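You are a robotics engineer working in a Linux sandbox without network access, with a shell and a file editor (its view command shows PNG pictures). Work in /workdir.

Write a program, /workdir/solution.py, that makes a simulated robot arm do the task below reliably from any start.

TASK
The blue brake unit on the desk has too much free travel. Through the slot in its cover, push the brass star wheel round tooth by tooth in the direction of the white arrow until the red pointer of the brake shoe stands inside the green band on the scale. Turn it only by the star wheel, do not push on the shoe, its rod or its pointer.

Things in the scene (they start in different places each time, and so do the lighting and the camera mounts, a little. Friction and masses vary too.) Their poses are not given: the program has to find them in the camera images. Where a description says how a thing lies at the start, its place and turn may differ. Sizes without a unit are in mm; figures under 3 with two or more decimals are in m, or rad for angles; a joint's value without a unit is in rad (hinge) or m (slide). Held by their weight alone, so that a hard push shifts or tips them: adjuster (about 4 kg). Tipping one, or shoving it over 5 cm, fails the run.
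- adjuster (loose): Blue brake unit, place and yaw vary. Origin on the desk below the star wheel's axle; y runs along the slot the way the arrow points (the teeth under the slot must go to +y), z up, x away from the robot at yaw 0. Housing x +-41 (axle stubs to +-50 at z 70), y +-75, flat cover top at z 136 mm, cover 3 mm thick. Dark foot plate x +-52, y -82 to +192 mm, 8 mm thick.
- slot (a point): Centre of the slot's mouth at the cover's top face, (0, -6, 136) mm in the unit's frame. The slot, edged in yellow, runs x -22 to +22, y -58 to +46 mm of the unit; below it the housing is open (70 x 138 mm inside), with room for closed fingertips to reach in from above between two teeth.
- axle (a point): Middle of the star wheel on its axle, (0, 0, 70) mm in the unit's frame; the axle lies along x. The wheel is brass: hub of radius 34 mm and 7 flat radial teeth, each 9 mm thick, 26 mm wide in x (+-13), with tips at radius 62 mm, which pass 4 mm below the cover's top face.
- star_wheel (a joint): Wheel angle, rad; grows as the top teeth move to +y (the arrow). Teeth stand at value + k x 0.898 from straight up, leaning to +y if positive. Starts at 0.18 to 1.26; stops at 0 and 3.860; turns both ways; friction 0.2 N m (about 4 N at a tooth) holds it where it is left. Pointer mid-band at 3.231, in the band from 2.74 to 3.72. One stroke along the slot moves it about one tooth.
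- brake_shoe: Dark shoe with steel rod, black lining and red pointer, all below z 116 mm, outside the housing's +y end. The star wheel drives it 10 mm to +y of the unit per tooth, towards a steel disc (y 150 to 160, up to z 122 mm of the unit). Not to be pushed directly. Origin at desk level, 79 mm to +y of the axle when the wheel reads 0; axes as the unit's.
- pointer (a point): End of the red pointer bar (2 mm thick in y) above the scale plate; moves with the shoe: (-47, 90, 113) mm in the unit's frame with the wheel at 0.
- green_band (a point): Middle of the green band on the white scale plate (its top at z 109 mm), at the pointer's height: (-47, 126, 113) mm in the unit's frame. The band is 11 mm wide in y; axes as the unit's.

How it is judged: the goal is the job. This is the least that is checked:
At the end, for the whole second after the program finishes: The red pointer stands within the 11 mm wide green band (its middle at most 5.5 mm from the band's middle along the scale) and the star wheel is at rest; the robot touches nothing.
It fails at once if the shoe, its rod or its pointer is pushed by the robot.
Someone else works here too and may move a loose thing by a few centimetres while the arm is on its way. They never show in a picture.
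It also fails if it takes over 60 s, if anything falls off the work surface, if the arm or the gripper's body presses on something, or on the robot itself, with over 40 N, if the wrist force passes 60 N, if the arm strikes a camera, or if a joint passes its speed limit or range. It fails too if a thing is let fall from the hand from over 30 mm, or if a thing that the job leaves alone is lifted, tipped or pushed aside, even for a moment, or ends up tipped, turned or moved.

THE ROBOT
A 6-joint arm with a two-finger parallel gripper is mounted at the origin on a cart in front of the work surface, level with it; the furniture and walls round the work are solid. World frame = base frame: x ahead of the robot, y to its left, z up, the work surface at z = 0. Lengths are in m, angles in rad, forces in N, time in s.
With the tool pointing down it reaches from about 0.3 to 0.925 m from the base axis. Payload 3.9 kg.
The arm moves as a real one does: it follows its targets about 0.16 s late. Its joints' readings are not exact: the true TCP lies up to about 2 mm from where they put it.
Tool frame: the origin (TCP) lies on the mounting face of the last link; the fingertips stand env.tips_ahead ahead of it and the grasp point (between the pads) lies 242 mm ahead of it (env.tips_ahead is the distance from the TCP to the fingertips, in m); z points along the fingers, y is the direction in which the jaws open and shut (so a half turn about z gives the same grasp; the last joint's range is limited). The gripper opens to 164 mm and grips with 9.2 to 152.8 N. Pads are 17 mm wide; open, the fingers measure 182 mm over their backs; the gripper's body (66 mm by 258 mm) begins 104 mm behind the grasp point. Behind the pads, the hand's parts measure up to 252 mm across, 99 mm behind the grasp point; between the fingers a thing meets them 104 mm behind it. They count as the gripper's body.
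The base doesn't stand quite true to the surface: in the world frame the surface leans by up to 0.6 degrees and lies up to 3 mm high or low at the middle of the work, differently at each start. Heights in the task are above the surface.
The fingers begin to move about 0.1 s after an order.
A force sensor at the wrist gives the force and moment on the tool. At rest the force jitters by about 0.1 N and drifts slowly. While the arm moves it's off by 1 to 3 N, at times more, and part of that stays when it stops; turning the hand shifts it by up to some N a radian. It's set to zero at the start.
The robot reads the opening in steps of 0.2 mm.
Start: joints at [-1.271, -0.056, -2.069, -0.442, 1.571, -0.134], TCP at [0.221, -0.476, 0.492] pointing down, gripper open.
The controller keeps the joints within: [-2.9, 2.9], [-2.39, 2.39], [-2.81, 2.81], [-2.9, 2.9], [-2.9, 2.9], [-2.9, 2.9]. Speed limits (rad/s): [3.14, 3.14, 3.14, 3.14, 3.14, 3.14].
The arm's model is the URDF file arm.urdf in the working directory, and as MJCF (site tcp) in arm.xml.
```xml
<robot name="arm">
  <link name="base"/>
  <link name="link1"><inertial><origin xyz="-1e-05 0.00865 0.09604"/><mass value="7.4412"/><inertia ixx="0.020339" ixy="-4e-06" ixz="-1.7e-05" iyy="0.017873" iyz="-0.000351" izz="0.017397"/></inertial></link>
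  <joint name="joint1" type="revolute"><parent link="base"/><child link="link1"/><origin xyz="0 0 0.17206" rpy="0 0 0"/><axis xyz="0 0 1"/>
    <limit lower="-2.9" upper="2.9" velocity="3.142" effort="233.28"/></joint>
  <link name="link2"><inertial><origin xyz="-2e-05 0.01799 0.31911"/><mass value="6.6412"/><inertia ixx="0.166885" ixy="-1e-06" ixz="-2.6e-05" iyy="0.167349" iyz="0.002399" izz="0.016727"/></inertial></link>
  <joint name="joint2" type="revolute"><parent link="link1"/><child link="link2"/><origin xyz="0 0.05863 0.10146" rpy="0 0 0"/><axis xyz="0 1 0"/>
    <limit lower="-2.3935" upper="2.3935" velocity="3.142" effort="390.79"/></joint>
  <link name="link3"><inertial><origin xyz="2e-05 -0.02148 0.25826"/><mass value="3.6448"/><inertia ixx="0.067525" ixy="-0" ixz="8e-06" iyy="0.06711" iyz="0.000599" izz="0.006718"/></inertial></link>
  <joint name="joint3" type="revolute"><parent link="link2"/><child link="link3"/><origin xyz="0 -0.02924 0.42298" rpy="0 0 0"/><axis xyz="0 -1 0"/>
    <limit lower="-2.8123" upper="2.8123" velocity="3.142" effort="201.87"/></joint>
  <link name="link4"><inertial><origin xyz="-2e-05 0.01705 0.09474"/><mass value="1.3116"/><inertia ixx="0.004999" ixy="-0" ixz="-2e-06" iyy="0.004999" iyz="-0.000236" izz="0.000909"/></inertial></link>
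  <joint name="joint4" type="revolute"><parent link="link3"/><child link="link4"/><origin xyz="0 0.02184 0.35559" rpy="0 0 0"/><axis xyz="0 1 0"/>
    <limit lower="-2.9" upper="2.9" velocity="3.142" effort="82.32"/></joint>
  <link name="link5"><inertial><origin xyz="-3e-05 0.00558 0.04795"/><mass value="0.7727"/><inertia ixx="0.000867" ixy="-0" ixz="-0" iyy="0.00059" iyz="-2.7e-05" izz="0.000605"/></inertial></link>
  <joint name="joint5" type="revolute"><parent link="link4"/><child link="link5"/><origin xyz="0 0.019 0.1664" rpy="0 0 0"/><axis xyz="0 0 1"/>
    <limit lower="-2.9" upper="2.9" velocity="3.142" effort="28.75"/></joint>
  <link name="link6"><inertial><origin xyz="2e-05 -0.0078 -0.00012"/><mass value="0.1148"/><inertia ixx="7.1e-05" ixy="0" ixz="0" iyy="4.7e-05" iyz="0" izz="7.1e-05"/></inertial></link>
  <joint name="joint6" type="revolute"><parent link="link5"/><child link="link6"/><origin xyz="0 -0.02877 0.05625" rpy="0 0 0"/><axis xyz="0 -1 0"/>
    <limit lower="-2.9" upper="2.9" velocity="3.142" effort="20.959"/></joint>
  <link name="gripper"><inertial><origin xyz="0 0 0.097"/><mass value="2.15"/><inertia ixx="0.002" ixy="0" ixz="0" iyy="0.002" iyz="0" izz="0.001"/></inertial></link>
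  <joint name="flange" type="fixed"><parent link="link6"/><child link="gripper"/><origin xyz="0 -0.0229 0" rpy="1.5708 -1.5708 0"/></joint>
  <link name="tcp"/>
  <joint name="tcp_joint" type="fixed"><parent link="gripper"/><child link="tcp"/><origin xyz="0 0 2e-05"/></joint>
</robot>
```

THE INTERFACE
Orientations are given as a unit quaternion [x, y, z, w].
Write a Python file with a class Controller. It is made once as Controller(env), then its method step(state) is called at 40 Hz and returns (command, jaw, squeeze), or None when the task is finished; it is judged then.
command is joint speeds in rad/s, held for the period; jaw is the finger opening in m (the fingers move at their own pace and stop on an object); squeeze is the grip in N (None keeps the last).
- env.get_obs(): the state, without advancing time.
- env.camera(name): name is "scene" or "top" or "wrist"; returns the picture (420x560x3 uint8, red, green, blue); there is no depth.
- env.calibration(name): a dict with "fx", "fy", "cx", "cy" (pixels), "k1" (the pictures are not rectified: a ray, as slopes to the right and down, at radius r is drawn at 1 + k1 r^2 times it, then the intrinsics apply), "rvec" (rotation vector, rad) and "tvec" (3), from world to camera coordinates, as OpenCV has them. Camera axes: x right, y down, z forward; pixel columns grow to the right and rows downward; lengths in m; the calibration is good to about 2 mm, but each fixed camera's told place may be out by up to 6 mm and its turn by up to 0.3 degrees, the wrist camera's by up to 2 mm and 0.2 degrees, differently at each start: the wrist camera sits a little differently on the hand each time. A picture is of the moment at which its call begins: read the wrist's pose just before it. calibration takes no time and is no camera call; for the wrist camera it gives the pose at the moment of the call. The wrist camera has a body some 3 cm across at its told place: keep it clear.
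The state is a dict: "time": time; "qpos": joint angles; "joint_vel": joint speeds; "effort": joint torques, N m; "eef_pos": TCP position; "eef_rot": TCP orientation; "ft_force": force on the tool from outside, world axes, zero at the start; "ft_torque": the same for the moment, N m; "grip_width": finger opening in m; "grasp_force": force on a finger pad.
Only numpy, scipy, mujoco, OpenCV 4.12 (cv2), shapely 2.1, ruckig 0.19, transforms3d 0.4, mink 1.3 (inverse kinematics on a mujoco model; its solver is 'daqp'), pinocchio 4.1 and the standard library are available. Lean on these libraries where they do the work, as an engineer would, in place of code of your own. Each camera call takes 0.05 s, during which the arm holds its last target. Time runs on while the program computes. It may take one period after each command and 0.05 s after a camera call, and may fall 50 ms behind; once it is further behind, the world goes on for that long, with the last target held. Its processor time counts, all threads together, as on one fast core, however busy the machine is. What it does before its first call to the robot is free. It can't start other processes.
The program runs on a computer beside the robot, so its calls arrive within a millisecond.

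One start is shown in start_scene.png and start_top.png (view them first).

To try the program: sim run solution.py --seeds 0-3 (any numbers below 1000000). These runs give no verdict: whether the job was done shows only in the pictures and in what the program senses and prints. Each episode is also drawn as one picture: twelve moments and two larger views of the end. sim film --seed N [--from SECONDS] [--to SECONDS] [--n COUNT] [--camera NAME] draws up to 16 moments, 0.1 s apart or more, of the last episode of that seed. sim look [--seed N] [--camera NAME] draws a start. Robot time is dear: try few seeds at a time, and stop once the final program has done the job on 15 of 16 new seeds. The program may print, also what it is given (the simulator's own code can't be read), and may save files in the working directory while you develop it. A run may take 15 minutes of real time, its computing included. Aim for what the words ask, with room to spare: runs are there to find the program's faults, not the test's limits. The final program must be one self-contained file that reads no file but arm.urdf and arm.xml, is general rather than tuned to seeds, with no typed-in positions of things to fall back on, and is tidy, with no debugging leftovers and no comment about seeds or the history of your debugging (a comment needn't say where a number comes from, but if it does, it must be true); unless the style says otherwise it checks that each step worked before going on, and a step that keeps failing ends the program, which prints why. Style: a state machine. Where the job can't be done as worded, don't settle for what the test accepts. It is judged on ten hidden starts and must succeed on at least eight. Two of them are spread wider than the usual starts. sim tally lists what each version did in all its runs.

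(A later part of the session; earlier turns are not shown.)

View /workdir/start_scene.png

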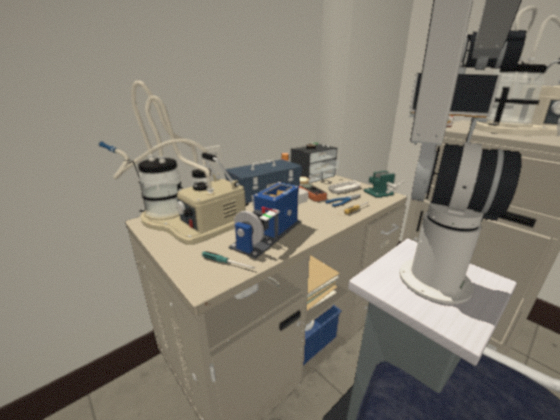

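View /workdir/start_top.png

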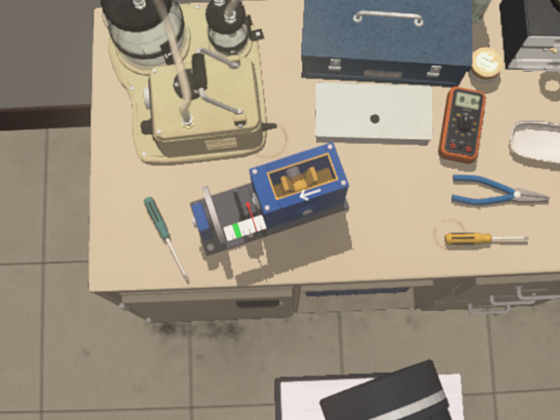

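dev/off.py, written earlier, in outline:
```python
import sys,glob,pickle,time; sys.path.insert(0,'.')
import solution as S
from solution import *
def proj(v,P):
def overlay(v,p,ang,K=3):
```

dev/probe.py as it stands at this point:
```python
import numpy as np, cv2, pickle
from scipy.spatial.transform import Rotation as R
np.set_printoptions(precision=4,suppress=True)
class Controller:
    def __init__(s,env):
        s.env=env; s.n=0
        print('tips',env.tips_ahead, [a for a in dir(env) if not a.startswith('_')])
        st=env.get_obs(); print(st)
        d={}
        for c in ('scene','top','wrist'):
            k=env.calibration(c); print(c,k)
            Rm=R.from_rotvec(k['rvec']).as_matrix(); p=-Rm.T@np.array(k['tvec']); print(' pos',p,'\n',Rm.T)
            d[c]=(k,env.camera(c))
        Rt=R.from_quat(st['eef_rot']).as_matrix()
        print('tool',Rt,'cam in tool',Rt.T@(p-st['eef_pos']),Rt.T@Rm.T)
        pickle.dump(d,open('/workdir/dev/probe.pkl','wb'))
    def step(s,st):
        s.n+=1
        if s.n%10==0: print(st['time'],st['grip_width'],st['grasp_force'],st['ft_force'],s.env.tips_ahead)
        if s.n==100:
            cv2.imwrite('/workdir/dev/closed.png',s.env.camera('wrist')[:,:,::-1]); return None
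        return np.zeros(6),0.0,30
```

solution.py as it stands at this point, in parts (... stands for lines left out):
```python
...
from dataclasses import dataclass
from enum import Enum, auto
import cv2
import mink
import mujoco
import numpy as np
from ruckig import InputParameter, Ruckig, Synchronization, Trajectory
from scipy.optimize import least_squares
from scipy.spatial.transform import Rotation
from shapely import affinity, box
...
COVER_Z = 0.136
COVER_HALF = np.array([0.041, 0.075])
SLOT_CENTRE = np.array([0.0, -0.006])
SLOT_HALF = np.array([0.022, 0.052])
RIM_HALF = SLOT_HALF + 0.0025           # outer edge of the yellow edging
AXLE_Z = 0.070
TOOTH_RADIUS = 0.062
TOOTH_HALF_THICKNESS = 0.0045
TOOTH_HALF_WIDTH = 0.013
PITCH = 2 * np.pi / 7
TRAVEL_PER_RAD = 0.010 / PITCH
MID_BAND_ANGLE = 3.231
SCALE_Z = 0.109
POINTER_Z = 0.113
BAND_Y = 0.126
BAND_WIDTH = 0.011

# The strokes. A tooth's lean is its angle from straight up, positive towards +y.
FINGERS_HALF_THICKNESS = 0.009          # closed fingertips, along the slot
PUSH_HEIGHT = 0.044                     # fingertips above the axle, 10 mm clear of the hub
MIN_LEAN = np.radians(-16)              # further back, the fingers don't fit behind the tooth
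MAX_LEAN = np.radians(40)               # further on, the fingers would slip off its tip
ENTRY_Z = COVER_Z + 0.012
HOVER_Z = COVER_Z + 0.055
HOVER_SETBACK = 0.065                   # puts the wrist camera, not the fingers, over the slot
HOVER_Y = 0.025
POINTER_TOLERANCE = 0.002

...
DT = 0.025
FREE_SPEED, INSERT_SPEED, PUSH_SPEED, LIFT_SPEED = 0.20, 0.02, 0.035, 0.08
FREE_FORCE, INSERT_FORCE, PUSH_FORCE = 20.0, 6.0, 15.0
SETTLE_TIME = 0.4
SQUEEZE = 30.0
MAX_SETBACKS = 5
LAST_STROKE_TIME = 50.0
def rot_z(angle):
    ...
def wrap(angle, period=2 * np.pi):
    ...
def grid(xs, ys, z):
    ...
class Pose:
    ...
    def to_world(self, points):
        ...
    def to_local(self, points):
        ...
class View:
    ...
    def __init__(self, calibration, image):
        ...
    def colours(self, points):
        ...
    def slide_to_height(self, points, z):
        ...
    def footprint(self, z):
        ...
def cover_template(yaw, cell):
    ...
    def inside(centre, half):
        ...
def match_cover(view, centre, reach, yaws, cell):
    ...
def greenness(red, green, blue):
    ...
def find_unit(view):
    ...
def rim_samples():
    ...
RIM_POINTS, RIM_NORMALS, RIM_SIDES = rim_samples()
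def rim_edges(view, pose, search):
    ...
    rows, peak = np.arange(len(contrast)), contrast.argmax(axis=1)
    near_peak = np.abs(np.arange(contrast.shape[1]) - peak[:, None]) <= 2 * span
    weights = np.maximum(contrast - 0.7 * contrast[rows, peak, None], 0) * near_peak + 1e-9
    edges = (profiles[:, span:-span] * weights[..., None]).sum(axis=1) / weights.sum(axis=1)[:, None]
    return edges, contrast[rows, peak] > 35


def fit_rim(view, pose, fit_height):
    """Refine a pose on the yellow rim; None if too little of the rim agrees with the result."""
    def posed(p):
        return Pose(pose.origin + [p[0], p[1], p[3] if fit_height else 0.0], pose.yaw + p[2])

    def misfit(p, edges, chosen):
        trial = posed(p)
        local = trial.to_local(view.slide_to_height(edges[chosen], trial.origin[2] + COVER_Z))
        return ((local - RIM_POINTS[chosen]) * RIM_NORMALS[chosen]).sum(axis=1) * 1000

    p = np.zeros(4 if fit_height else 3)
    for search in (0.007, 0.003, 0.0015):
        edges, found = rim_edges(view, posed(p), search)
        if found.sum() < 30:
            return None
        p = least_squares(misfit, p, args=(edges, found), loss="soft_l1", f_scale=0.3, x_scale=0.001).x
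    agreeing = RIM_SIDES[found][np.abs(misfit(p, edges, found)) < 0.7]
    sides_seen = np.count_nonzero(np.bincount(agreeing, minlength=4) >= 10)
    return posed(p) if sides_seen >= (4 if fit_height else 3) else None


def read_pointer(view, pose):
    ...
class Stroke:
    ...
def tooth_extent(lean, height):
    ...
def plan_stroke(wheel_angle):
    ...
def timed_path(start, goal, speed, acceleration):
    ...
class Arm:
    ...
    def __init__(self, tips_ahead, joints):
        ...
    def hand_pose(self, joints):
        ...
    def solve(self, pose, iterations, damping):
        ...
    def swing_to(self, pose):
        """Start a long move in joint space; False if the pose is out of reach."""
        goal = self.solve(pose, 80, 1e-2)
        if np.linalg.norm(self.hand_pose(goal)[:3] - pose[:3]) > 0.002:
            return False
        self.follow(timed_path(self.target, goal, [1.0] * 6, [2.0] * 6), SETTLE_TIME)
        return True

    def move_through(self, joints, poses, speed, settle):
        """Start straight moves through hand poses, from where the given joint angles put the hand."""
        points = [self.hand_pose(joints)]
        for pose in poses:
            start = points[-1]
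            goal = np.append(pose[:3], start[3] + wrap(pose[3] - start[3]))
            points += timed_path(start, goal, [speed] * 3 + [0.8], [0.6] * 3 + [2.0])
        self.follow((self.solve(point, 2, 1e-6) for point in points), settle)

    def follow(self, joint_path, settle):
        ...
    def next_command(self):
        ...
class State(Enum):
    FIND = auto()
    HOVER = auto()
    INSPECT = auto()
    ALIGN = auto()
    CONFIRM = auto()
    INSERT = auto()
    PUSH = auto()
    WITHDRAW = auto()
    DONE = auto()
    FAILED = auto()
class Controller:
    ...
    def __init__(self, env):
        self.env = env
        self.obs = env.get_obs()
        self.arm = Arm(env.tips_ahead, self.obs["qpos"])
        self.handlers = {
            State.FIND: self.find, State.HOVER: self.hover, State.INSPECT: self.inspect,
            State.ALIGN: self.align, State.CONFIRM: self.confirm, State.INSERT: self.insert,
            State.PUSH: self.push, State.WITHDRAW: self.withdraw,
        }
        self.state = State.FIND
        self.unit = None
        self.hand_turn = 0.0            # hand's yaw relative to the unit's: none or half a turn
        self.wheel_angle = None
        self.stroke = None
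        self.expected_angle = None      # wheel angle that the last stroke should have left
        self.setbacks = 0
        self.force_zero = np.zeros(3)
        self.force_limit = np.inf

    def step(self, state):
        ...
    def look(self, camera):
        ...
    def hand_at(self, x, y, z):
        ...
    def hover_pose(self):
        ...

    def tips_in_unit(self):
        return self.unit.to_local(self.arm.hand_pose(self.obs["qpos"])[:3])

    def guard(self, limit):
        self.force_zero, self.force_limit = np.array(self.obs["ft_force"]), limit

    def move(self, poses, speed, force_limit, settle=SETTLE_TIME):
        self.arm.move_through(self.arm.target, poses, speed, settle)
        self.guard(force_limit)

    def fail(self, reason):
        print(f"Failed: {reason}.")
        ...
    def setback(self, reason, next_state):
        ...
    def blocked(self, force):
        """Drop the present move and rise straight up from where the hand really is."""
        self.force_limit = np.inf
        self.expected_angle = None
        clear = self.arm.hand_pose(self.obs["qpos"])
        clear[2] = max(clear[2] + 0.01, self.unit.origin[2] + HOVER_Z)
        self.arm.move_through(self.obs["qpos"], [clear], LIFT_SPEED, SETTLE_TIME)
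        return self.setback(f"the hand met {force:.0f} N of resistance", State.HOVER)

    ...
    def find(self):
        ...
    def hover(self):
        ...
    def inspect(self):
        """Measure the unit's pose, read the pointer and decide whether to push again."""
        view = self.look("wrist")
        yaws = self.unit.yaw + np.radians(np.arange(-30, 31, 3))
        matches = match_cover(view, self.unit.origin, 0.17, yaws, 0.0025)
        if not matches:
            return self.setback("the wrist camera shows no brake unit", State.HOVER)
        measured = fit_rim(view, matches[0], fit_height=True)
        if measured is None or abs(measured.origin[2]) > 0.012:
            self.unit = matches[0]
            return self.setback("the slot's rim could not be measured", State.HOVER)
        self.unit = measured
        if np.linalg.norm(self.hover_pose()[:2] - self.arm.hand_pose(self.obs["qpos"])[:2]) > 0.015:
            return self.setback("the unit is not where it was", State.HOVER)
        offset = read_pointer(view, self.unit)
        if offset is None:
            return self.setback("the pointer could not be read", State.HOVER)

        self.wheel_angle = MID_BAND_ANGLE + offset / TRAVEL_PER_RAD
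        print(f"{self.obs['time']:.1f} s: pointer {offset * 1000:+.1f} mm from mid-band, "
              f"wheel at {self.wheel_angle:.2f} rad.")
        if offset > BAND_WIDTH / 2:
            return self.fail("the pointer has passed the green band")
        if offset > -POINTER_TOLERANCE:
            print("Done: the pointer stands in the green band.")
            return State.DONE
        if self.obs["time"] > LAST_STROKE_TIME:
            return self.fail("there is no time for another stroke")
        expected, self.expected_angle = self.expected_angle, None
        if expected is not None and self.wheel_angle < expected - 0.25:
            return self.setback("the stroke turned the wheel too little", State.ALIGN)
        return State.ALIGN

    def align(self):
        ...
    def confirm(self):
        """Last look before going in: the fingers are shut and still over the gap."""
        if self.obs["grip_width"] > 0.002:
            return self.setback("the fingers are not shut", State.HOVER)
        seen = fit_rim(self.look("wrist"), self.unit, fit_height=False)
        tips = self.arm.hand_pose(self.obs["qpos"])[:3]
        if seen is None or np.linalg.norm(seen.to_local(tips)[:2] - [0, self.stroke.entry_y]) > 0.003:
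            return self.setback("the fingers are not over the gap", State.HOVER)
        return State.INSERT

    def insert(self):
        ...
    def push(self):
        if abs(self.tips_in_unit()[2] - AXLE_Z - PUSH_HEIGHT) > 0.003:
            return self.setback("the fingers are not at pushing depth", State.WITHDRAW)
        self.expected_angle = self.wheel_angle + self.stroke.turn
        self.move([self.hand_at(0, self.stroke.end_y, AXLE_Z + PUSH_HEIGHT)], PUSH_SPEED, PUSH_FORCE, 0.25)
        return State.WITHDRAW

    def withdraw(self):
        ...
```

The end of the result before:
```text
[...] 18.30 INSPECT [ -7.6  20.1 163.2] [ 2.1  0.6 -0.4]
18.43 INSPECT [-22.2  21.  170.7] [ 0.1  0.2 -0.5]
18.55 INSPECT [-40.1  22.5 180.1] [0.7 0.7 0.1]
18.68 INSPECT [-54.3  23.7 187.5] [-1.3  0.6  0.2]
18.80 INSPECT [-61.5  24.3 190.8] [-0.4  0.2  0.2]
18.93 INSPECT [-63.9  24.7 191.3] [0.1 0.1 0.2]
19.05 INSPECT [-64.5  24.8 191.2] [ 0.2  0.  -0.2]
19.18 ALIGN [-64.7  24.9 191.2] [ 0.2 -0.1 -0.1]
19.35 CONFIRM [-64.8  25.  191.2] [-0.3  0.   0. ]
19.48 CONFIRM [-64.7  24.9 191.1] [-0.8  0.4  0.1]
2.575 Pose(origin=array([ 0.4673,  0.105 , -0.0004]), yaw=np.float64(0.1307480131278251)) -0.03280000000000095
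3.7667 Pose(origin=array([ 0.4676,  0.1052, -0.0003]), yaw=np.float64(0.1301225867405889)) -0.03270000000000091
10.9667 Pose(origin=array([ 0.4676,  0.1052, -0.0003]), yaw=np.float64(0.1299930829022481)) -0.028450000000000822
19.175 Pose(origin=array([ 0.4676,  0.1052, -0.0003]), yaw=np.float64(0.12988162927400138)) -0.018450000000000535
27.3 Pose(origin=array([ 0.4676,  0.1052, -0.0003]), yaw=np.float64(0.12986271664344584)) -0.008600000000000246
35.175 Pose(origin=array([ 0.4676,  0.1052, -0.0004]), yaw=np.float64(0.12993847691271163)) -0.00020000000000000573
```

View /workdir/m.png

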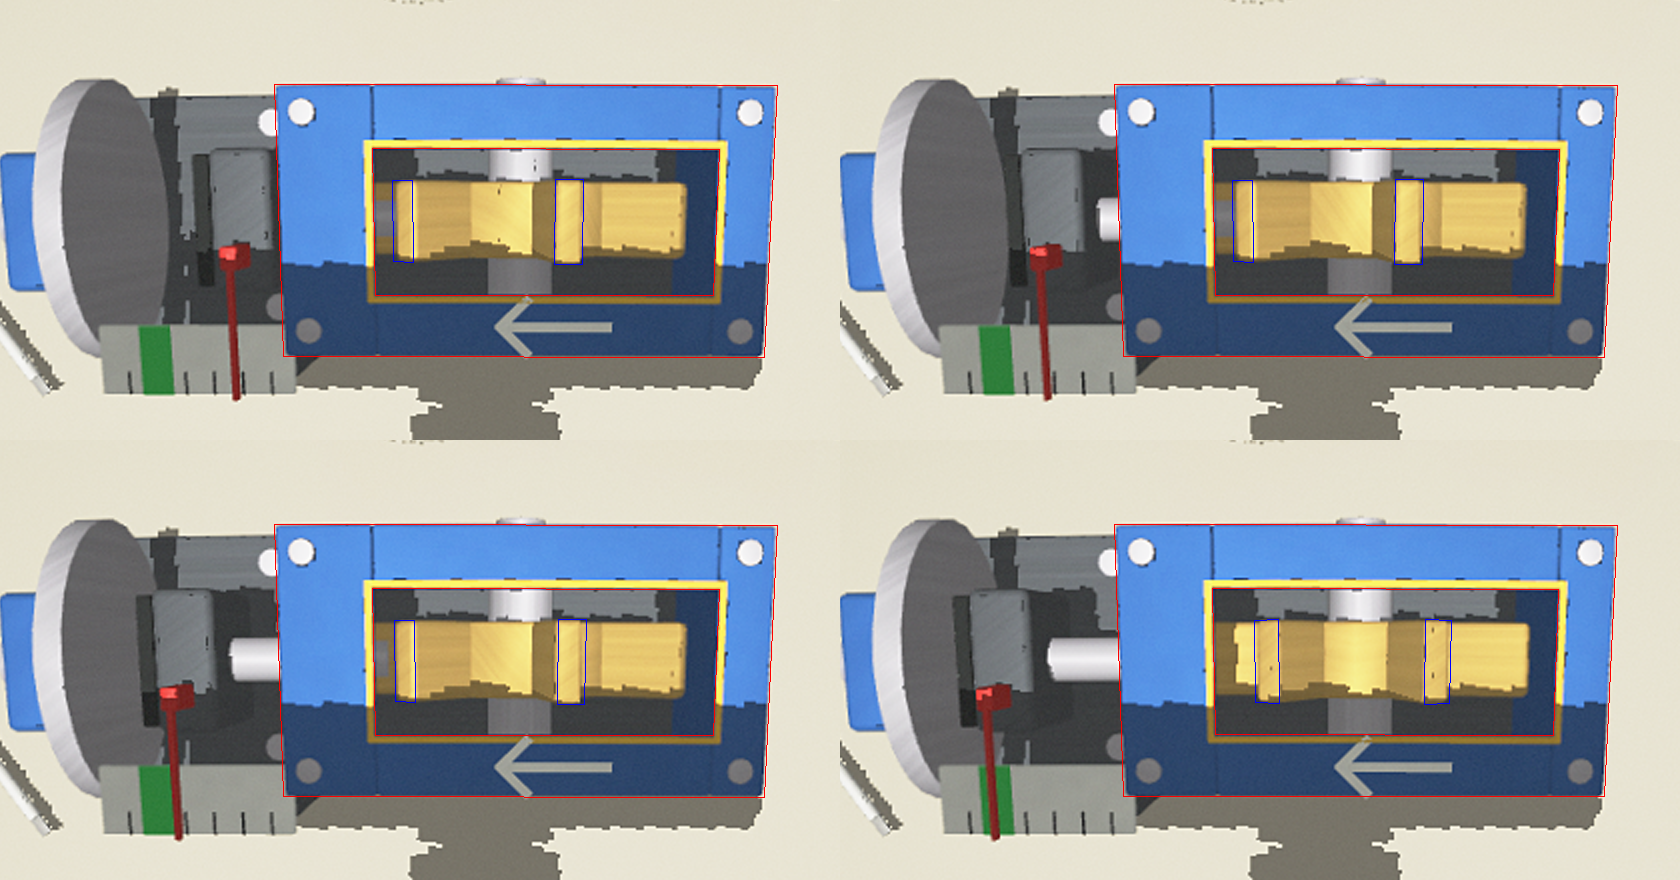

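```bash
cd /workdir; python3 - <<'E'
s=open('solution.py').read()
s=s.replace("MIN_LEAN = np.radians(-16)              # further back, the fingers don't fit behind the tooth","MIN_LEAN = np.radians(-18)              # leaves the fingers 7 mm either side behind the tooth")
s=s.replace("MAX_LEAN = np.radians(40)               # further on, the fingers would slip off its tip","MAX_LEAN = np.radians(42)               # keeps the fingers 7 mm from slipping off its tip")
s=s.replace("self.expected_angle = None      # wheel angle that the last stroke should have left","self.least_angle = None         # wheel angle that the last stroke must have reached")
s=s.replace("""        expected, self.expected_angle = self.expected_angle, None
        if expected is not None and self.wheel_angle < expected - 0.25:""","""        least, self.least_angle = self.least_angle, None
        if least is not None and self.wheel_angle < least:""")
s=s.replace("self.expected_angle = self.wheel_angle + self.stroke.turn","self.least_angle = self.wheel_angle + self.stroke.turn / 2")
s=s.replace("self.expected_angle","self.least_angle")
s=s.replace('''        """Start straight moves through hand poses, from where the given joint angles put the hand."""
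        points = [self.hand_pose(joints)]
        for pose in poses:
            start = points[-1]
            goal = np.append(pose[:3], start[3] + wrap(pose[3] - start[3]))
            points += timed_path(start, goal, [speed] * 3 + [0.8], [0.6] * 3 + [2.0])
''','''        """Start a straight move to a hand pose, from where the given joint angles put the hand."""
        start = self.hand_pose(joints)
        goal = np.append(pose[:3], start[3] + wrap(pose[3] - start[3]))
        points = timed_path(start, goal, [speed] * 3 + [0.8], [0.6] * 3 + [2.0])
''')
s=s.replace("move_through(self, joints, poses,","move_to(self, joints, pose,").replace("def move(self, poses,","def move(self, pose,").replace("move_through(self.arm.target, poses,","move_to(self.arm.target, pose,").replace('move_through(self.obs["qpos"], [clear]','move_to(self.obs["qpos"], clear')
import re
s=re.sub(r"self\.move\(\[(.*)\], ",r"self.move(\1, ",s)
open('solution.py','w').write(s)
E
grep -n "move(\|move_to" solution.py; sed -i 's/s.expected_angle/s.least_angle/' dev/wrap.txt
cat > dev/inj.txt <<'E'
_D=Controller
class Controller(_D):
    k=0
    def confirm(s):
        r=super().confirm()
        if r==State.INSERT:
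            s.k+=1
            if s.k==1:
                s.unit=Pose(s.unit.to_world([0.028,0,0]),s.unit.yaw); s.move(s.hand_at(0,s.stroke.entry_y,ENTRY_Z),.1,20); print('inject: over the cover')
            if s.k==2:
                s.stroke.entry_y=.062*np.sin(wrap(s.wheel_angle,PITCH)); s.move(s.hand_at(0,s.stroke.entry_y,ENTRY_Z),.1,20); print('inject: over a tooth')
        return r
E
cat solution.py dev/wrap.txt dev/inj.txt > dev/inj.py; sim run dev/inj.py --seeds 4
```

```bash
cd /workdir; for s in $(seq 20 43); do sim look --seed $s --camera top; done | awk '{print $2}' > dev/looks.txt; cat > dev/f.py <<'E'
import sys; sys.path.insert(0,'dev')
from off import *
cal=pickle.load(open('dev/probe.pkl','rb'))['top'][0]
out=[]
for f in open('dev/looks.txt').read().split():
    im=cv2.imread(f); v=View(cal,im[:,:,::-1]); p=find_unit(v)
    near=grid(np.arange(-0.065, -0.02, 0.001), BAND_Y + np.arange(-0.025, 0.025, 0.001), SCALE_Z)
    t=cover_template(p.yaw,.004); tk=.004*np.arange(-(len(t)//2),len(t)//2+1); r,g,b=v.colours(grid(p.origin[0]+tk,p.origin[1]+tk,COVER_Z))
    print(p.origin,round(np.degrees(p.yaw)),np.corrcoef(t.ravel(),((b-r)/(b+r+30)).ravel())[0,1].round(2),(greenness(*v.colours(p.to_world(near)))>.15).sum())
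    P=proj(v,p.to_world([[.041,.075,.136],[.041,-.075,.136],[-.041,-.075,.136],[-.041,.075,.136],[0,.12,.136]])); cv2.polylines(im,[P.astype(np.int32)],True,(0,0,255))
    out.append(im[90:290,130:450])
cv2.imwrite('m.png',np.vstack([np.hstack(out[i:i+4]) for i in range(0,24,4)]))
E
python3 dev/f.py
```

View /workdir/m.png

```text
322:    def move_to(self, joints, pose, speed, settle):
414:    def move(self, pose, speed, force_limit, settle=SETTLE_TIME):
415:        self.arm.move_to(self.arm.target, pose, speed, settle)
435:        self.arm.move_to(self.obs["qpos"], clear, LIFT_SPEED, SETTLE_TIME)
453:        self.move(self.hover_pose(), FREE_SPEED, FREE_FORCE)
492:        self.move(self.hand_at(0, self.stroke.entry_y, ENTRY_Z), FREE_SPEED, FREE_FORCE)
506:        self.move(self.hand_at(0, self.stroke.entry_y, AXLE_Z + PUSH_HEIGHT), INSERT_SPEED, INSERT_FORCE, 0.25)
513:        self.move(self.hand_at(0, self.stroke.end_y, AXLE_Z + PUSH_HEIGHT), PUSH_SPEED, PUSH_FORCE, 0.25)
518:        self.move(self.hand_at(0, self.tips_in_unit()[1] - 0.002, ENTRY_Z + 0.01), LIFT_SPEED, FREE_FORCE, 0.1)
seed 4: ran (41.73 s, 0.38 s of it while the program computed)
  peaks (forces smoothed over 0.04 s; joint_speed as a share of its limit): {'wrist_N': 19.8, 'joint_speed': 0.32}
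  printed:
    2.7 s: pointer -29.3 mm from mid-band, wheel at 0.60 rad.
    inject: over the cover
    6.1 s: the hand met 27 N of resistance; trying again.
    8.8 s: the unit is not where it was; trying again.
    9.9 s: pointer -29.4 mm from mid-band, wheel at 0.59 rad.
    inject: over a tooth
    13.5 s: the hand met 7 N of resistance; trying again.
    16.3 s: pointer -29.5 mm from mid-band, wheel at 0.59 rad.
    24.5 s: pointer -17.7 mm from mid-band, wheel at 1.65 rad.
    32.5 s: pointer -8.1 mm from mid-band, wheel at 2.51 rad.
    40.3 s: pointer +0.2 mm from mid-band, wheel at 3.25 rad.
    Done: the pointer stands in the green band.
    /workdir/dev/r_48681.pkl Pose(origin=array([0.48681013, 0.12059557, 0.00197971]), yaw=np.float64(0.35772253682573346))
seed 4 drawn, picture: /workdir/pics/film_6_4.png
1 run
```

```text
[0.4961 0.0169 0.    ] 5 0.71 314
[0.4401 0.2009 0.    ] 15 0.77 304
[0.4721 0.0609 0.    ] 10 0.68 311
[0.5121 0.0169 0.    ] 5 0.63 313
[0.4841 0.0609 0.    ] 5 0.74 299
[0.5081 0.0089 0.    ] 5 0.69 310
[0.4721 0.0889 0.    ] 10 0.71 293
[0.4801 0.0849 0.    ] 0 0.67 305
[0.4841 0.1969 0.    ] 25 0.64 317
[0.4641 0.0649 0.    ] -5 0.66 303
[0.4921 0.1089 0.    ] 5 0.68 317
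[0.5121 0.0209 0.    ] 10 0.68 302
[0.4961 0.0369 0.    ] 0 0.68 314
[0.3921 0.1489 0.    ] -10 0.71 316
[0.4561 0.1889 0.    ] 10 0.75 314
[0.4841 0.1169 0.    ] 20 0.74 305
[0.4601 0.0769 0.    ] 0 0.73 304
[0.4641 0.1209 0.    ] 10 0.7 320
[0.4761 0.0809 0.    ] 0 0.73 310
[0.5041 0.0449 0.    ] 0 0.67 309
[ 0.4401 -0.0391  0.    ] -20 0.68 310
[0.4961 0.0729 0.    ] 15 0.72 307
[0.4761 0.1089 0.    ] 5 0.75 283
[0.5081 0.0609 0.    ] 15 0.69 312
```

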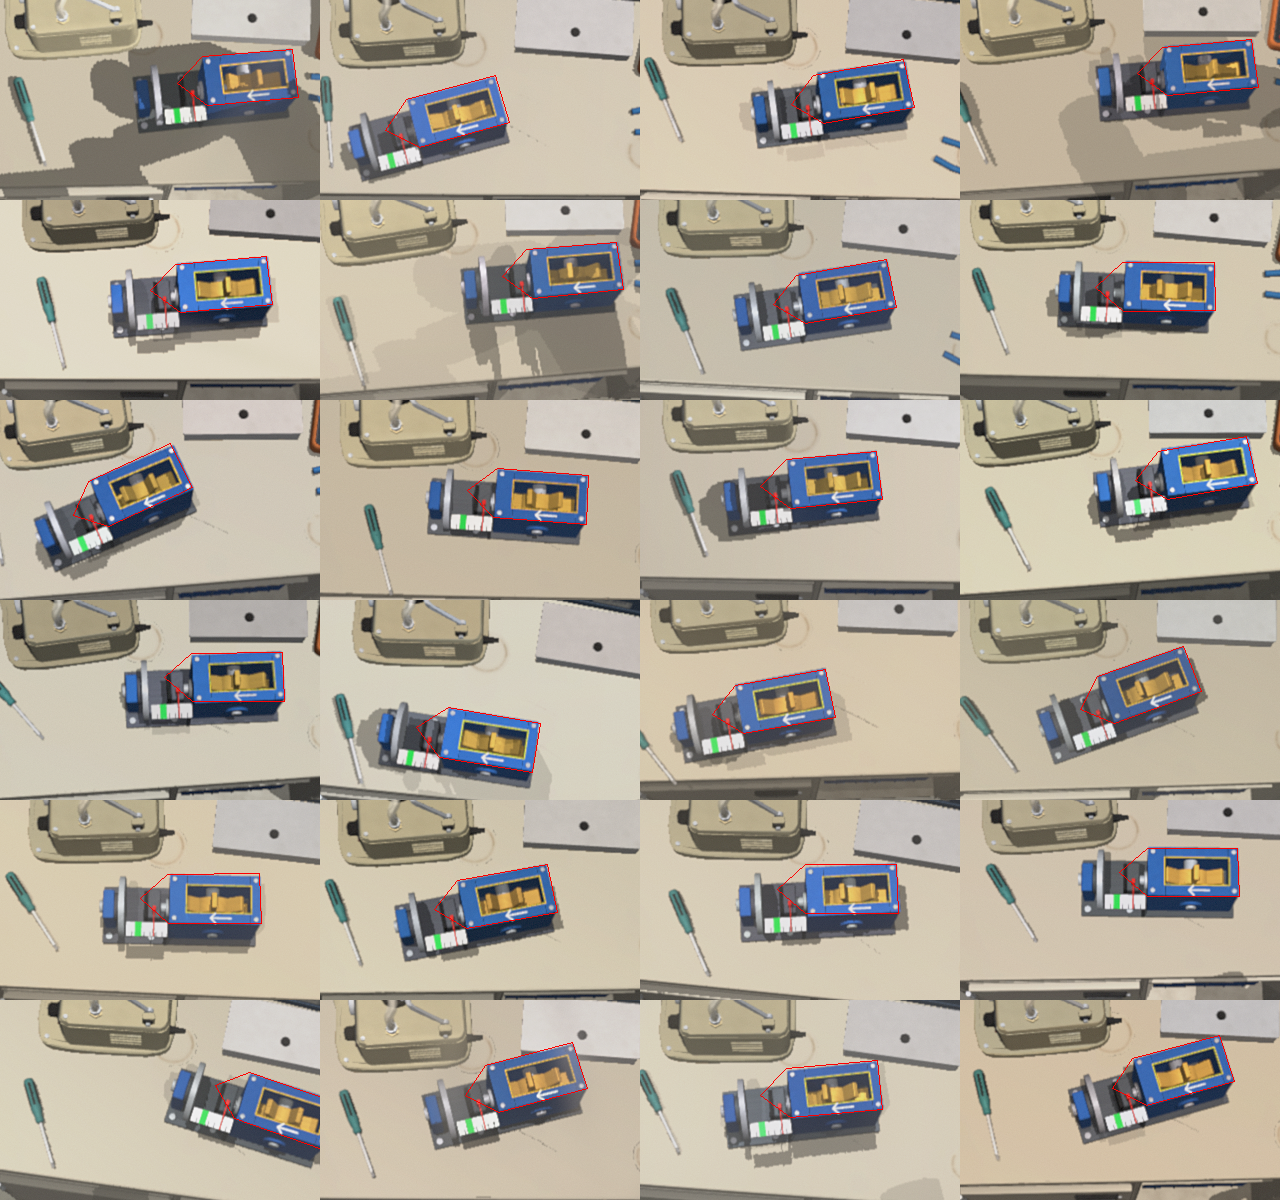

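```bash
cd /workdir; cat > dev/c.py <<'E'
import sys; sys.path.insert(0,'dev')
from off import *
rng=np.random.default_rng(0); bad=n=0
for f in glob.glob('dev/r_*.pkl'):
    log,pics=pickle.load(open(f,'rb'))
    for c,im,nm,u,t in pics:
        if nm!='CONFIRM': continue
        v=View(c,im); u=Pose(*u); p=fit_rim(v,u,False)
        if p is None: print(f,t,None); continue
        e,fo=rim_edges(v,p,.0015); print(f,t,(u.to_local(p.origin)*1e3).round(2),np.bincount(RIM_SIDES[fo],minlength=4))
        sh=[[x,0,0] for x in np.arange(-.05,.05,.002)]+[[0,x,0] for x in np.arange(-.05,.05,.004)]
        for d in sh:
            if np.linalg.norm(d)<.006: continue
            w=Pose(p.to_world(d),p.yaw); q=fit_rim(v,w,False); n+=1
            if q is not None and np.linalg.norm(q.origin-w.origin)<.003: bad+=1; print('  fooled',d)
print(bad,n)
E
python3 dev/c.py
```

```text
dev/r_48681.pkl 4.125 [-0.53 -1.08  0.  ] [ 0 52 28 29]
  fooled [np.float64(0.02000000000000006), 0, 0]
  fooled [np.float64(0.02200000000000006), 0, 0]
  fooled [np.float64(0.024000000000000063), 0, 0]
dev/r_48681.pkl 11.325 [-0.49 -1.02  0.  ] [ 0 52 28 29]
  fooled [np.float64(0.02000000000000006), 0, 0]
  fooled [np.float64(0.02200000000000006), 0, 0]
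  fooled [np.float64(0.024000000000000063), 0, 0]
dev/r_48681.pkl 17.8167 [-0.49 -0.98  0.  ] [ 0 52 28 29]
  fooled [np.float64(0.02000000000000006), 0, 0]
  fooled [np.float64(0.02200000000000006), 0, 0]
  fooled [np.float64(0.024000000000000063), 0, 0]
dev/r_48681.pkl 25.9917 [-0.44 -0.96  0.  ] [ 0 52 28 29]
  fooled [np.float64(0.02000000000000006), 0, 0]
  fooled [np.float64(0.02200000000000006), 0, 0]
  fooled [np.float64(0.024000000000000063), 0, 0]
dev/r_48681.pkl 34.0333 [-0.45 -0.96  0.  ] [ 0 52 28 29]
  fooled [np.float64(0.02000000000000006), 0, 0]
  fooled [np.float64(0.02200000000000006), 0, 0]
  fooled [np.float64(0.024000000000000063), 0, 0]
dev/r_47316.pkl 3.9333 None
dev/r_47316.pkl 7.8417 [-0.43 -0.64  0.  ] [ 0 52 32 33]
  fooled [np.float64(0.02000000000000006), 0, 0]
  fooled [np.float64(0.02200000000000006), 0, 0]
  fooled [np.float64(0.024000000000000063), 0, 0]
dev/r_47316.pkl 15.6917 [-0.48 -0.7   0.  ] [ 0 52 32 33]
  fooled [np.float64(0.02000000000000006), 0, 0]
  fooled [np.float64(0.02200000000000006), 0, 0]
  fooled [np.float64(0.024000000000000063), 0, 0]
dev/r_47316.pkl 23.7917 [-0.5  -0.68  0.  ] [ 0 52 32 33]
  fooled [np.float64(0.02000000000000006), 0, 0]
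  fooled [np.float64(0.02200000000000006), 0, 0]
  fooled [np.float64(0.024000000000000063), 0, 0]
dev/r_46761.pkl 5.1417 [-0.25 -0.8   0.  ] [ 0 52 31 31]
dev/r_46761.pkl 12.45 [-0.63 -0.94  0.  ] [ 0 52 31 31]
  fooled [np.float64(0.02000000000000006), 0, 0]
  fooled [np.float64(0.02200000000000006), 0, 0]
  fooled [np.float64(0.024000000000000063), 0, 0]
dev/r_46761.pkl 20.575 [-0.63 -0.95  0.  ] [ 0 52 30 31]
  fooled [np.float64(0.02000000000000006), 0, 0]
  fooled [np.float64(0.02200000000000006), 0, 0]
  fooled [np.float64(0.024000000000000063), 0, 0]
dev/r_46761.pkl 28.7 [-0.63 -0.94  0.  ] [ 0 52 31 31]
  fooled [np.float64(0.02000000000000006), 0, 0]
  fooled [np.float64(0.02200000000000006), 0, 0]
  fooled [np.float64(0.024000000000000063), 0, 0]
33 792
```

```bash
cd /workdir; python3 - <<'E'
s=open('solution.py').read()
s=s.replace('''def fit_rim(view, pose, fit_height):
    """Refine a pose on the yellow rim; None if too little of the rim agrees with the result."""
''','''def fit_rim(view, pose, whole_rim):
    """Refine a pose on the yellow rim; None if too little of the rim agrees with the result.

    With the whole rim in view its size gives the height too. Otherwise the height is kept, and
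    the long side further from the camera, which the hand hides, is left out.
    """
    hidden_side = 0 if pose.to_local(view.position)[0] > 0 else 1
    sides = [side for side in range(4) if whole_rim or side != hidden_side]

''')
s=s.replace("if fit_height else 0.0","if whole_rim else 0.0").replace("np.zeros(4 if fit_height else 3)","np.zeros(4 if whole_rim else 3)")
s=s.replace("""        if found.sum() < 30:""","""        found &= np.isin(RIM_SIDES, sides)
        if found.sum() < 30:""")
s=s.replace("""    sides_seen = np.count_nonzero(np.bincount(agreeing, minlength=4) >= 10)
    return posed(p) if sides_seen >= (4 if fit_height else 3) else None""","""    return posed(p) if np.bincount(agreeing, minlength=4)[sides].min() >= 14 else None""")
s=s.replace("fit_height=","whole_rim=").replace("[0, self.stroke.entry_y]) > 0.003","[0, self.stroke.entry_y]) > 0.004")
open('solution.py','w').write(s)
E
grep -n fit_height solution.py; sed -i 's/<.003: bad/<.004: bad/' dev/c.py; python3 dev/c.py | tail -22
```

```text
dev/r_48681.pkl 4.125 [-0.53 -1.08  0.  ] [ 0 52 28 29]
dev/r_48681.pkl 11.325 [-0.49 -1.02  0.  ] [ 0 52 28 29]
dev/r_48681.pkl 17.8167 [-0.49 -0.98  0.  ] [ 0 52 28 29]
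dev/r_48681.pkl 25.9917 [-0.44 -0.96  0.  ] [ 0 52 28 29]
dev/r_48681.pkl 34.0333 [-0.45 -0.96  0.  ] [ 0 52 28 29]
dev/r_47316.pkl 3.9333 None
dev/r_47316.pkl 7.8417 [-0.43 -0.64  0.  ] [ 0 52 32 33]
dev/r_47316.pkl 15.6917 [-0.48 -0.7   0.  ] [ 0 52 32 33]
dev/r_47316.pkl 23.7917 [-0.5  -0.68  0.  ] [ 0 52 32 33]
dev/r_46761.pkl 5.1417 [-0.25 -0.8   0.  ] [ 0 52 31 31]
dev/r_46761.pkl 12.45 [-0.63 -0.94  0.  ] [ 0 52 31 31]
dev/r_46761.pkl 20.575 [-0.63 -0.95  0.  ] [ 0 52 30 31]
dev/r_46761.pkl 28.7 [-0.63 -0.94  0.  ] [ 0 52 31 31]
0 792
```

```bash
cd /workdir; sim run solution.py --seeds 100-103
```

```text
seed 100: ran (27.89 s, 0.22 s of it while the program computed)
  peaks (forces smoothed over 0.04 s; joint_speed as a share of its limit): {'wrist_N': 7.08, 'joint_speed': 0.32}
  printed:
    2.7 s: pointer -27.3 mm from mid-band, wheel at 0.78 rad.
    10.7 s: pointer -17.8 mm from mid-band, wheel at 1.63 rad.
    18.7 s: pointer -8.1 mm from mid-band, wheel at 2.51 rad.
    26.5 s: pointer +0.0 mm from mid-band, wheel at 3.23 rad.
    Done: the pointer stands in the green band.
seed 101: ran (34.78 s, 0.23 s of it while the program computed)
  peaks (forces smoothed over 0.04 s; joint_speed as a share of its limit): {'wrist_N': 6.63, 'joint_speed': 0.32}
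  printed:
    2.6 s: pointer -30.2 mm from mid-band, wheel at 0.52 rad.
    9.5 s: pointer -27.9 mm from mid-band, wheel at 0.73 rad.
    17.5 s: pointer -17.9 mm from mid-band, wheel at 1.62 rad.
    25.6 s: pointer -8.2 mm from mid-band, wheel at 2.49 rad.
    33.3 s: pointer -0.2 mm from mid-band, wheel at 3.21 rad.
    Done: the pointer stands in the green band.
seed 102: ran (28.44 s, 0.17 s of it while the program computed)
  peaks (forces smoothed over 0.04 s; joint_speed as a share of its limit): {'wrist_N': 6.6, 'joint_speed': 0.32}; upsets: ['adjuster was moved 26 mm at 1.6 s']
  printed:
    2.6 s: the unit is not where it was; trying again.
    3.7 s: pointer -25.7 mm from mid-band, wheel at 0.92 rad.
    11.3 s: pointer -17.9 mm from mid-band, wheel at 1.63 rad.
    19.3 s: pointer -8.2 mm from mid-band, wheel at 2.49 rad.
    27.1 s: pointer +0.1 mm from mid-band, wheel at 3.24 rad.
    Done: the pointer stands in the green band.
seed 103: ran (28.34 s, 0.34 s of it while the program computed)
  peaks (forces smoothed over 0.04 s; joint_speed as a share of its limit): {'wrist_N': 6.7, 'joint_speed': 0.32}; upsets: ['adjuster was moved 18 mm at 1.6 s']
  printed:
    2.6 s: the unit is not where it was; trying again.
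    3.8 s: pointer -23.5 mm from mid-band, wheel at 1.13 rad.
    11.1 s: pointer -18.0 mm from mid-band, wheel at 1.62 rad.
    19.1 s: pointer -8.0 mm from mid-band, wheel at 2.52 rad.
    26.9 s: pointer +0.1 mm from mid-band, wheel at 3.24 rad.
    Done: the pointer stands in the green band.
seed 100 drawn, picture: /workdir/pics/film_10_100.png
seed 101 drawn, picture: /workdir/pics/film_10_101.png
seed 102 drawn, picture: /workdir/pics/film_10_102.png
seed 103 drawn, picture: /workdir/pics/film_10_103.png
4 run
```

```bash
cd /workdir; sim run solution.py --seeds 104-109 | grep -v "mid-band, wheel at [12]"
```

```text
seed 104: ran (27.66 s, 0.23 s of it while the program computed)
  peaks (forces smoothed over 0.04 s; joint_speed as a share of its limit): {'wrist_N': 7.17, 'joint_speed': 0.32}
  printed:
    2.4 s: pointer -28.1 mm from mid-band, wheel at 0.71 rad.
    26.2 s: pointer -0.1 mm from mid-band, wheel at 3.22 rad.
    Done: the pointer stands in the green band.
seed 105: ran (29.28 s, 0.38 s of it while the program computed)
  peaks (forces smoothed over 0.04 s; joint_speed as a share of its limit): {'wrist_N': 7.6, 'joint_speed': 0.32}; upsets: ['adjuster was moved 29 mm at 2.0 s']
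  printed:
    2.9 s: the unit is not where it was; trying again.
    3.9 s: pointer -29.0 mm from mid-band, wheel at 0.63 rad.
    27.9 s: pointer -0.4 mm from mid-band, wheel at 3.20 rad.
    Done: the pointer stands in the green band.
seed 106: ran (27.82 s, 0.23 s of it while the program computed)
  peaks (forces smoothed over 0.04 s; joint_speed as a share of its limit): {'wrist_N': 6.39, 'joint_speed': 0.32}
  printed:
    2.5 s: the unit is not where it was; trying again.
    26.4 s: pointer +0.1 mm from mid-band, wheel at 3.24 rad.
    Done: the pointer stands in the green band.
seed 107: ran (27.74 s, 0.17 s of it while the program computed)
  peaks (forces smoothed over 0.04 s; joint_speed as a share of its limit): {'wrist_N': 7.0, 'joint_speed': 0.32}
  printed:
    2.5 s: pointer -28.0 mm from mid-band, wheel at 0.72 rad.
    26.4 s: pointer +0.1 mm from mid-band, wheel at 3.24 rad.
    Done: the pointer stands in the green band.
seed 108: ran (35.63 s, 0.18 s of it while the program computed)
  peaks (forces smoothed over 0.04 s; joint_speed as a share of its limit): {'wrist_N': 6.64, 'joint_speed': 0.32}; upsets: ['adjuster was moved 27 mm at 1.5 s']
  printed:
    2.5 s: the unit is not where it was; trying again.
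    3.6 s: pointer -30.9 mm from mid-band, wheel at 0.46 rad.
    10.6 s: pointer -27.7 mm from mid-band, wheel at 0.74 rad.
    34.3 s: pointer +0.2 mm from mid-band, wheel at 3.24 rad.
    Done: the pointer stands in the green band.
seed 109: ran (27.52 s, 0.23 s of it while the program computed)
  peaks (forces smoothed over 0.04 s; joint_speed as a share of its limit): {'wrist_N': 7.59, 'joint_speed': 0.32}
  printed:
    2.5 s: pointer -26.4 mm from mid-band, wheel at 0.87 rad.
    26.1 s: pointer -0.7 mm from mid-band, wheel at 3.17 rad.
    Done: the pointer stands in the green band.
seed 104 drawn, picture: /workdir/pics/film_16_104.png
seed 105 drawn, picture: /workdir/pics/film_16_105.png
seed 106 drawn, picture: /workdir/pics/film_16_106.png
seed 107 drawn, picture: /workdir/pics/film_16_107.png
seed 108 drawn, picture: /workdir/pics/film_16_108.png
seed 109 drawn, picture: /workdir/pics/film_16_109.png
6 run
```

```bash
cd /workdir; sim run solution.py --seeds 110-115 | grep -v "mid-band, wheel at [12]"; python3 - <<'E'
import cv2,numpy as np,glob
o=[]
for s in range(100,116):
    im=cv2.imread(glob.glob(f'pics/film_*_{s}.png')[0])[675+40:675+260,0:460].copy(); cv2.putText(im,str(s),(400,20),0,.6,(0,0,255),2); o.append(im)
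cv2.imwrite('m.png',np.vstack([np.hstack(o[i:i+4]) for i in range(0,16,4)]))
E
sim tally
```

View /workdir/m.png

```text
seed 110: ran (34.75 s, 0.23 s of it while the program computed)
  peaks (forces smoothed over 0.04 s; joint_speed as a share of its limit): {'wrist_N': 6.75, 'joint_speed': 0.32}
  printed:
    2.5 s: pointer -31.0 mm from mid-band, wheel at 0.45 rad.
    9.5 s: pointer -28.0 mm from mid-band, wheel at 0.72 rad.
    33.4 s: pointer -0.1 mm from mid-band, wheel at 3.22 rad.
    Done: the pointer stands in the green band.
seed 111: ran (27.05 s, 0.1 s of it while the program computed)
  peaks (forces smoothed over 0.04 s; joint_speed as a share of its limit): {'wrist_N': 6.39, 'joint_speed': 0.32}
  printed:
    25.7 s: pointer -0.1 mm from mid-band, wheel at 3.22 rad.
    Done: the pointer stands in the green band.
seed 112: ran (34.83 s, 0.23 s of it while the program computed)
  peaks (forces smoothed over 0.04 s; joint_speed as a share of its limit): {'wrist_N': 6.98, 'joint_speed': 0.32}
  printed:
    2.5 s: pointer -32.8 mm from mid-band, wheel at 0.29 rad.
    9.7 s: pointer -28.1 mm from mid-band, wheel at 0.71 rad.
    33.4 s: pointer -0.3 mm from mid-band, wheel at 3.20 rad.
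    Done: the pointer stands in the green band.
seed 113: ran (27.77 s, 0.32 s of it while the program computed)
  peaks (forces smoothed over 0.04 s; joint_speed as a share of its limit): {'wrist_N': 7.29, 'joint_speed': 0.32}
  printed:
    2.4 s: pointer -28.2 mm from mid-band, wheel at 0.70 rad.
    26.3 s: pointer -0.2 mm from mid-band, wheel at 3.21 rad.
    Done: the pointer stands in the green band.
seed 114: ran (27.25 s, 0.2 s of it while the program computed)
  peaks (forces smoothed over 0.04 s; joint_speed as a share of its limit): {'wrist_N': 6.48, 'joint_speed': 0.32}
  printed:
    2.4 s: pointer -26.4 mm from mid-band, wheel at 0.86 rad.
    25.9 s: pointer +0.1 mm from mid-band, wheel at 3.24 rad.
    Done: the pointer stands in the green band.
seed 115: ran (35.22 s, 0.29 s of it while the program computed)
  peaks (forces smoothed over 0.04 s; joint_speed as a share of its limit): {'wrist_N': 6.72, 'joint_speed': 0.32}
  printed:
    2.7 s: pointer -33.6 mm from mid-band, wheel at 0.22 rad.
    10.1 s: pointer -27.6 mm from mid-band, wheel at 0.76 rad.
    33.8 s: pointer +0.3 mm from mid-band, wheel at 3.25 rad.
    Done: the pointer stands in the green band.
seed 110 drawn, picture: /workdir/pics/film_22_110.png
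seed 111 drawn, picture: /workdir/pics/film_22_111.png
seed 112 drawn, picture: /workdir/pics/film_22_112.png
seed 113 drawn, picture: /workdir/pics/film_22_113.png
seed 114 drawn, picture: /workdir/pics/film_22_114.png
seed 115 drawn, picture: /workdir/pics/film_22_115.png
6 run
version 1, dev/probe.py: 1 runs, on seeds 0; peak wrist force 0 N, highest fall 0 mm, largest shift of a thing to be left alone 0 mm
version 2, dev/p2.py: 2 runs, on seeds 1-2; peak wrist force 2 N, highest fall 0 mm, largest shift of a thing to be left alone 0 mm
version 3, dev/w.py: 2 runs, on seeds 2-3; peak wrist force 7 N, highest fall 0 mm, largest shift of a thing to be left alone 0 mm
version 4, dev/inj.py: 1 runs, on seeds 4; peak wrist force 20 N, highest fall 0 mm, largest shift of a thing to be left alone 0 mm
version 5, solution.py as it stands: 16 runs, on seeds 100-115; peak wrist force 8 N, highest fall 0 mm, largest shift of a thing to be left alone 0 mm
```

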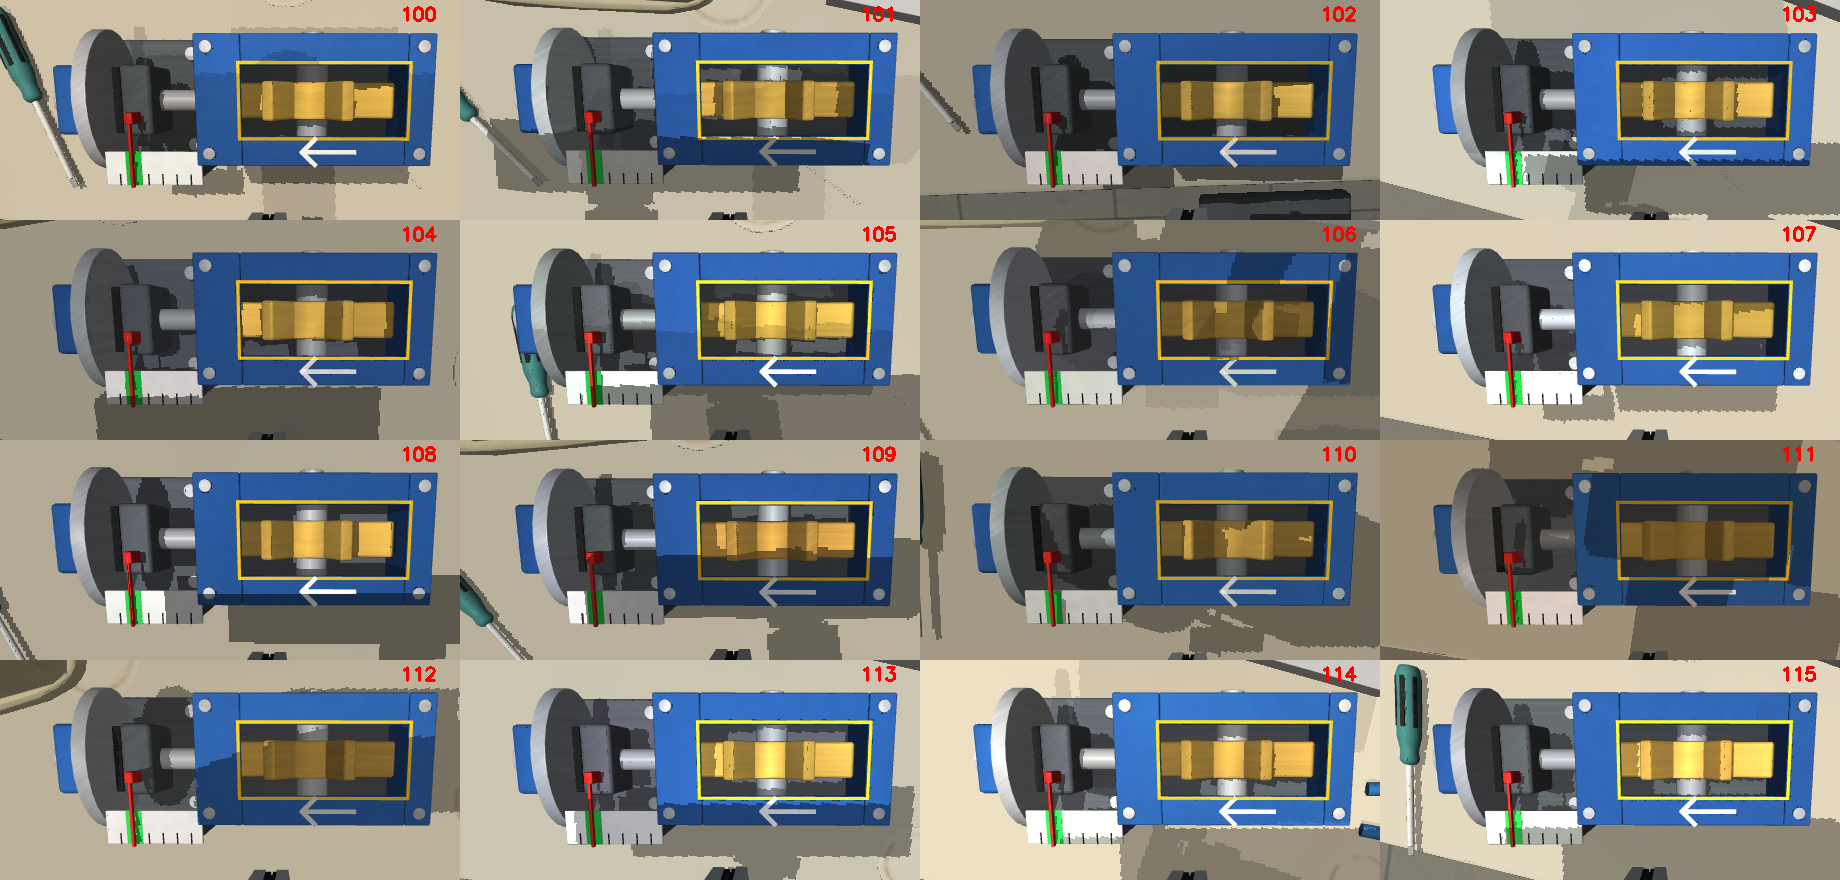

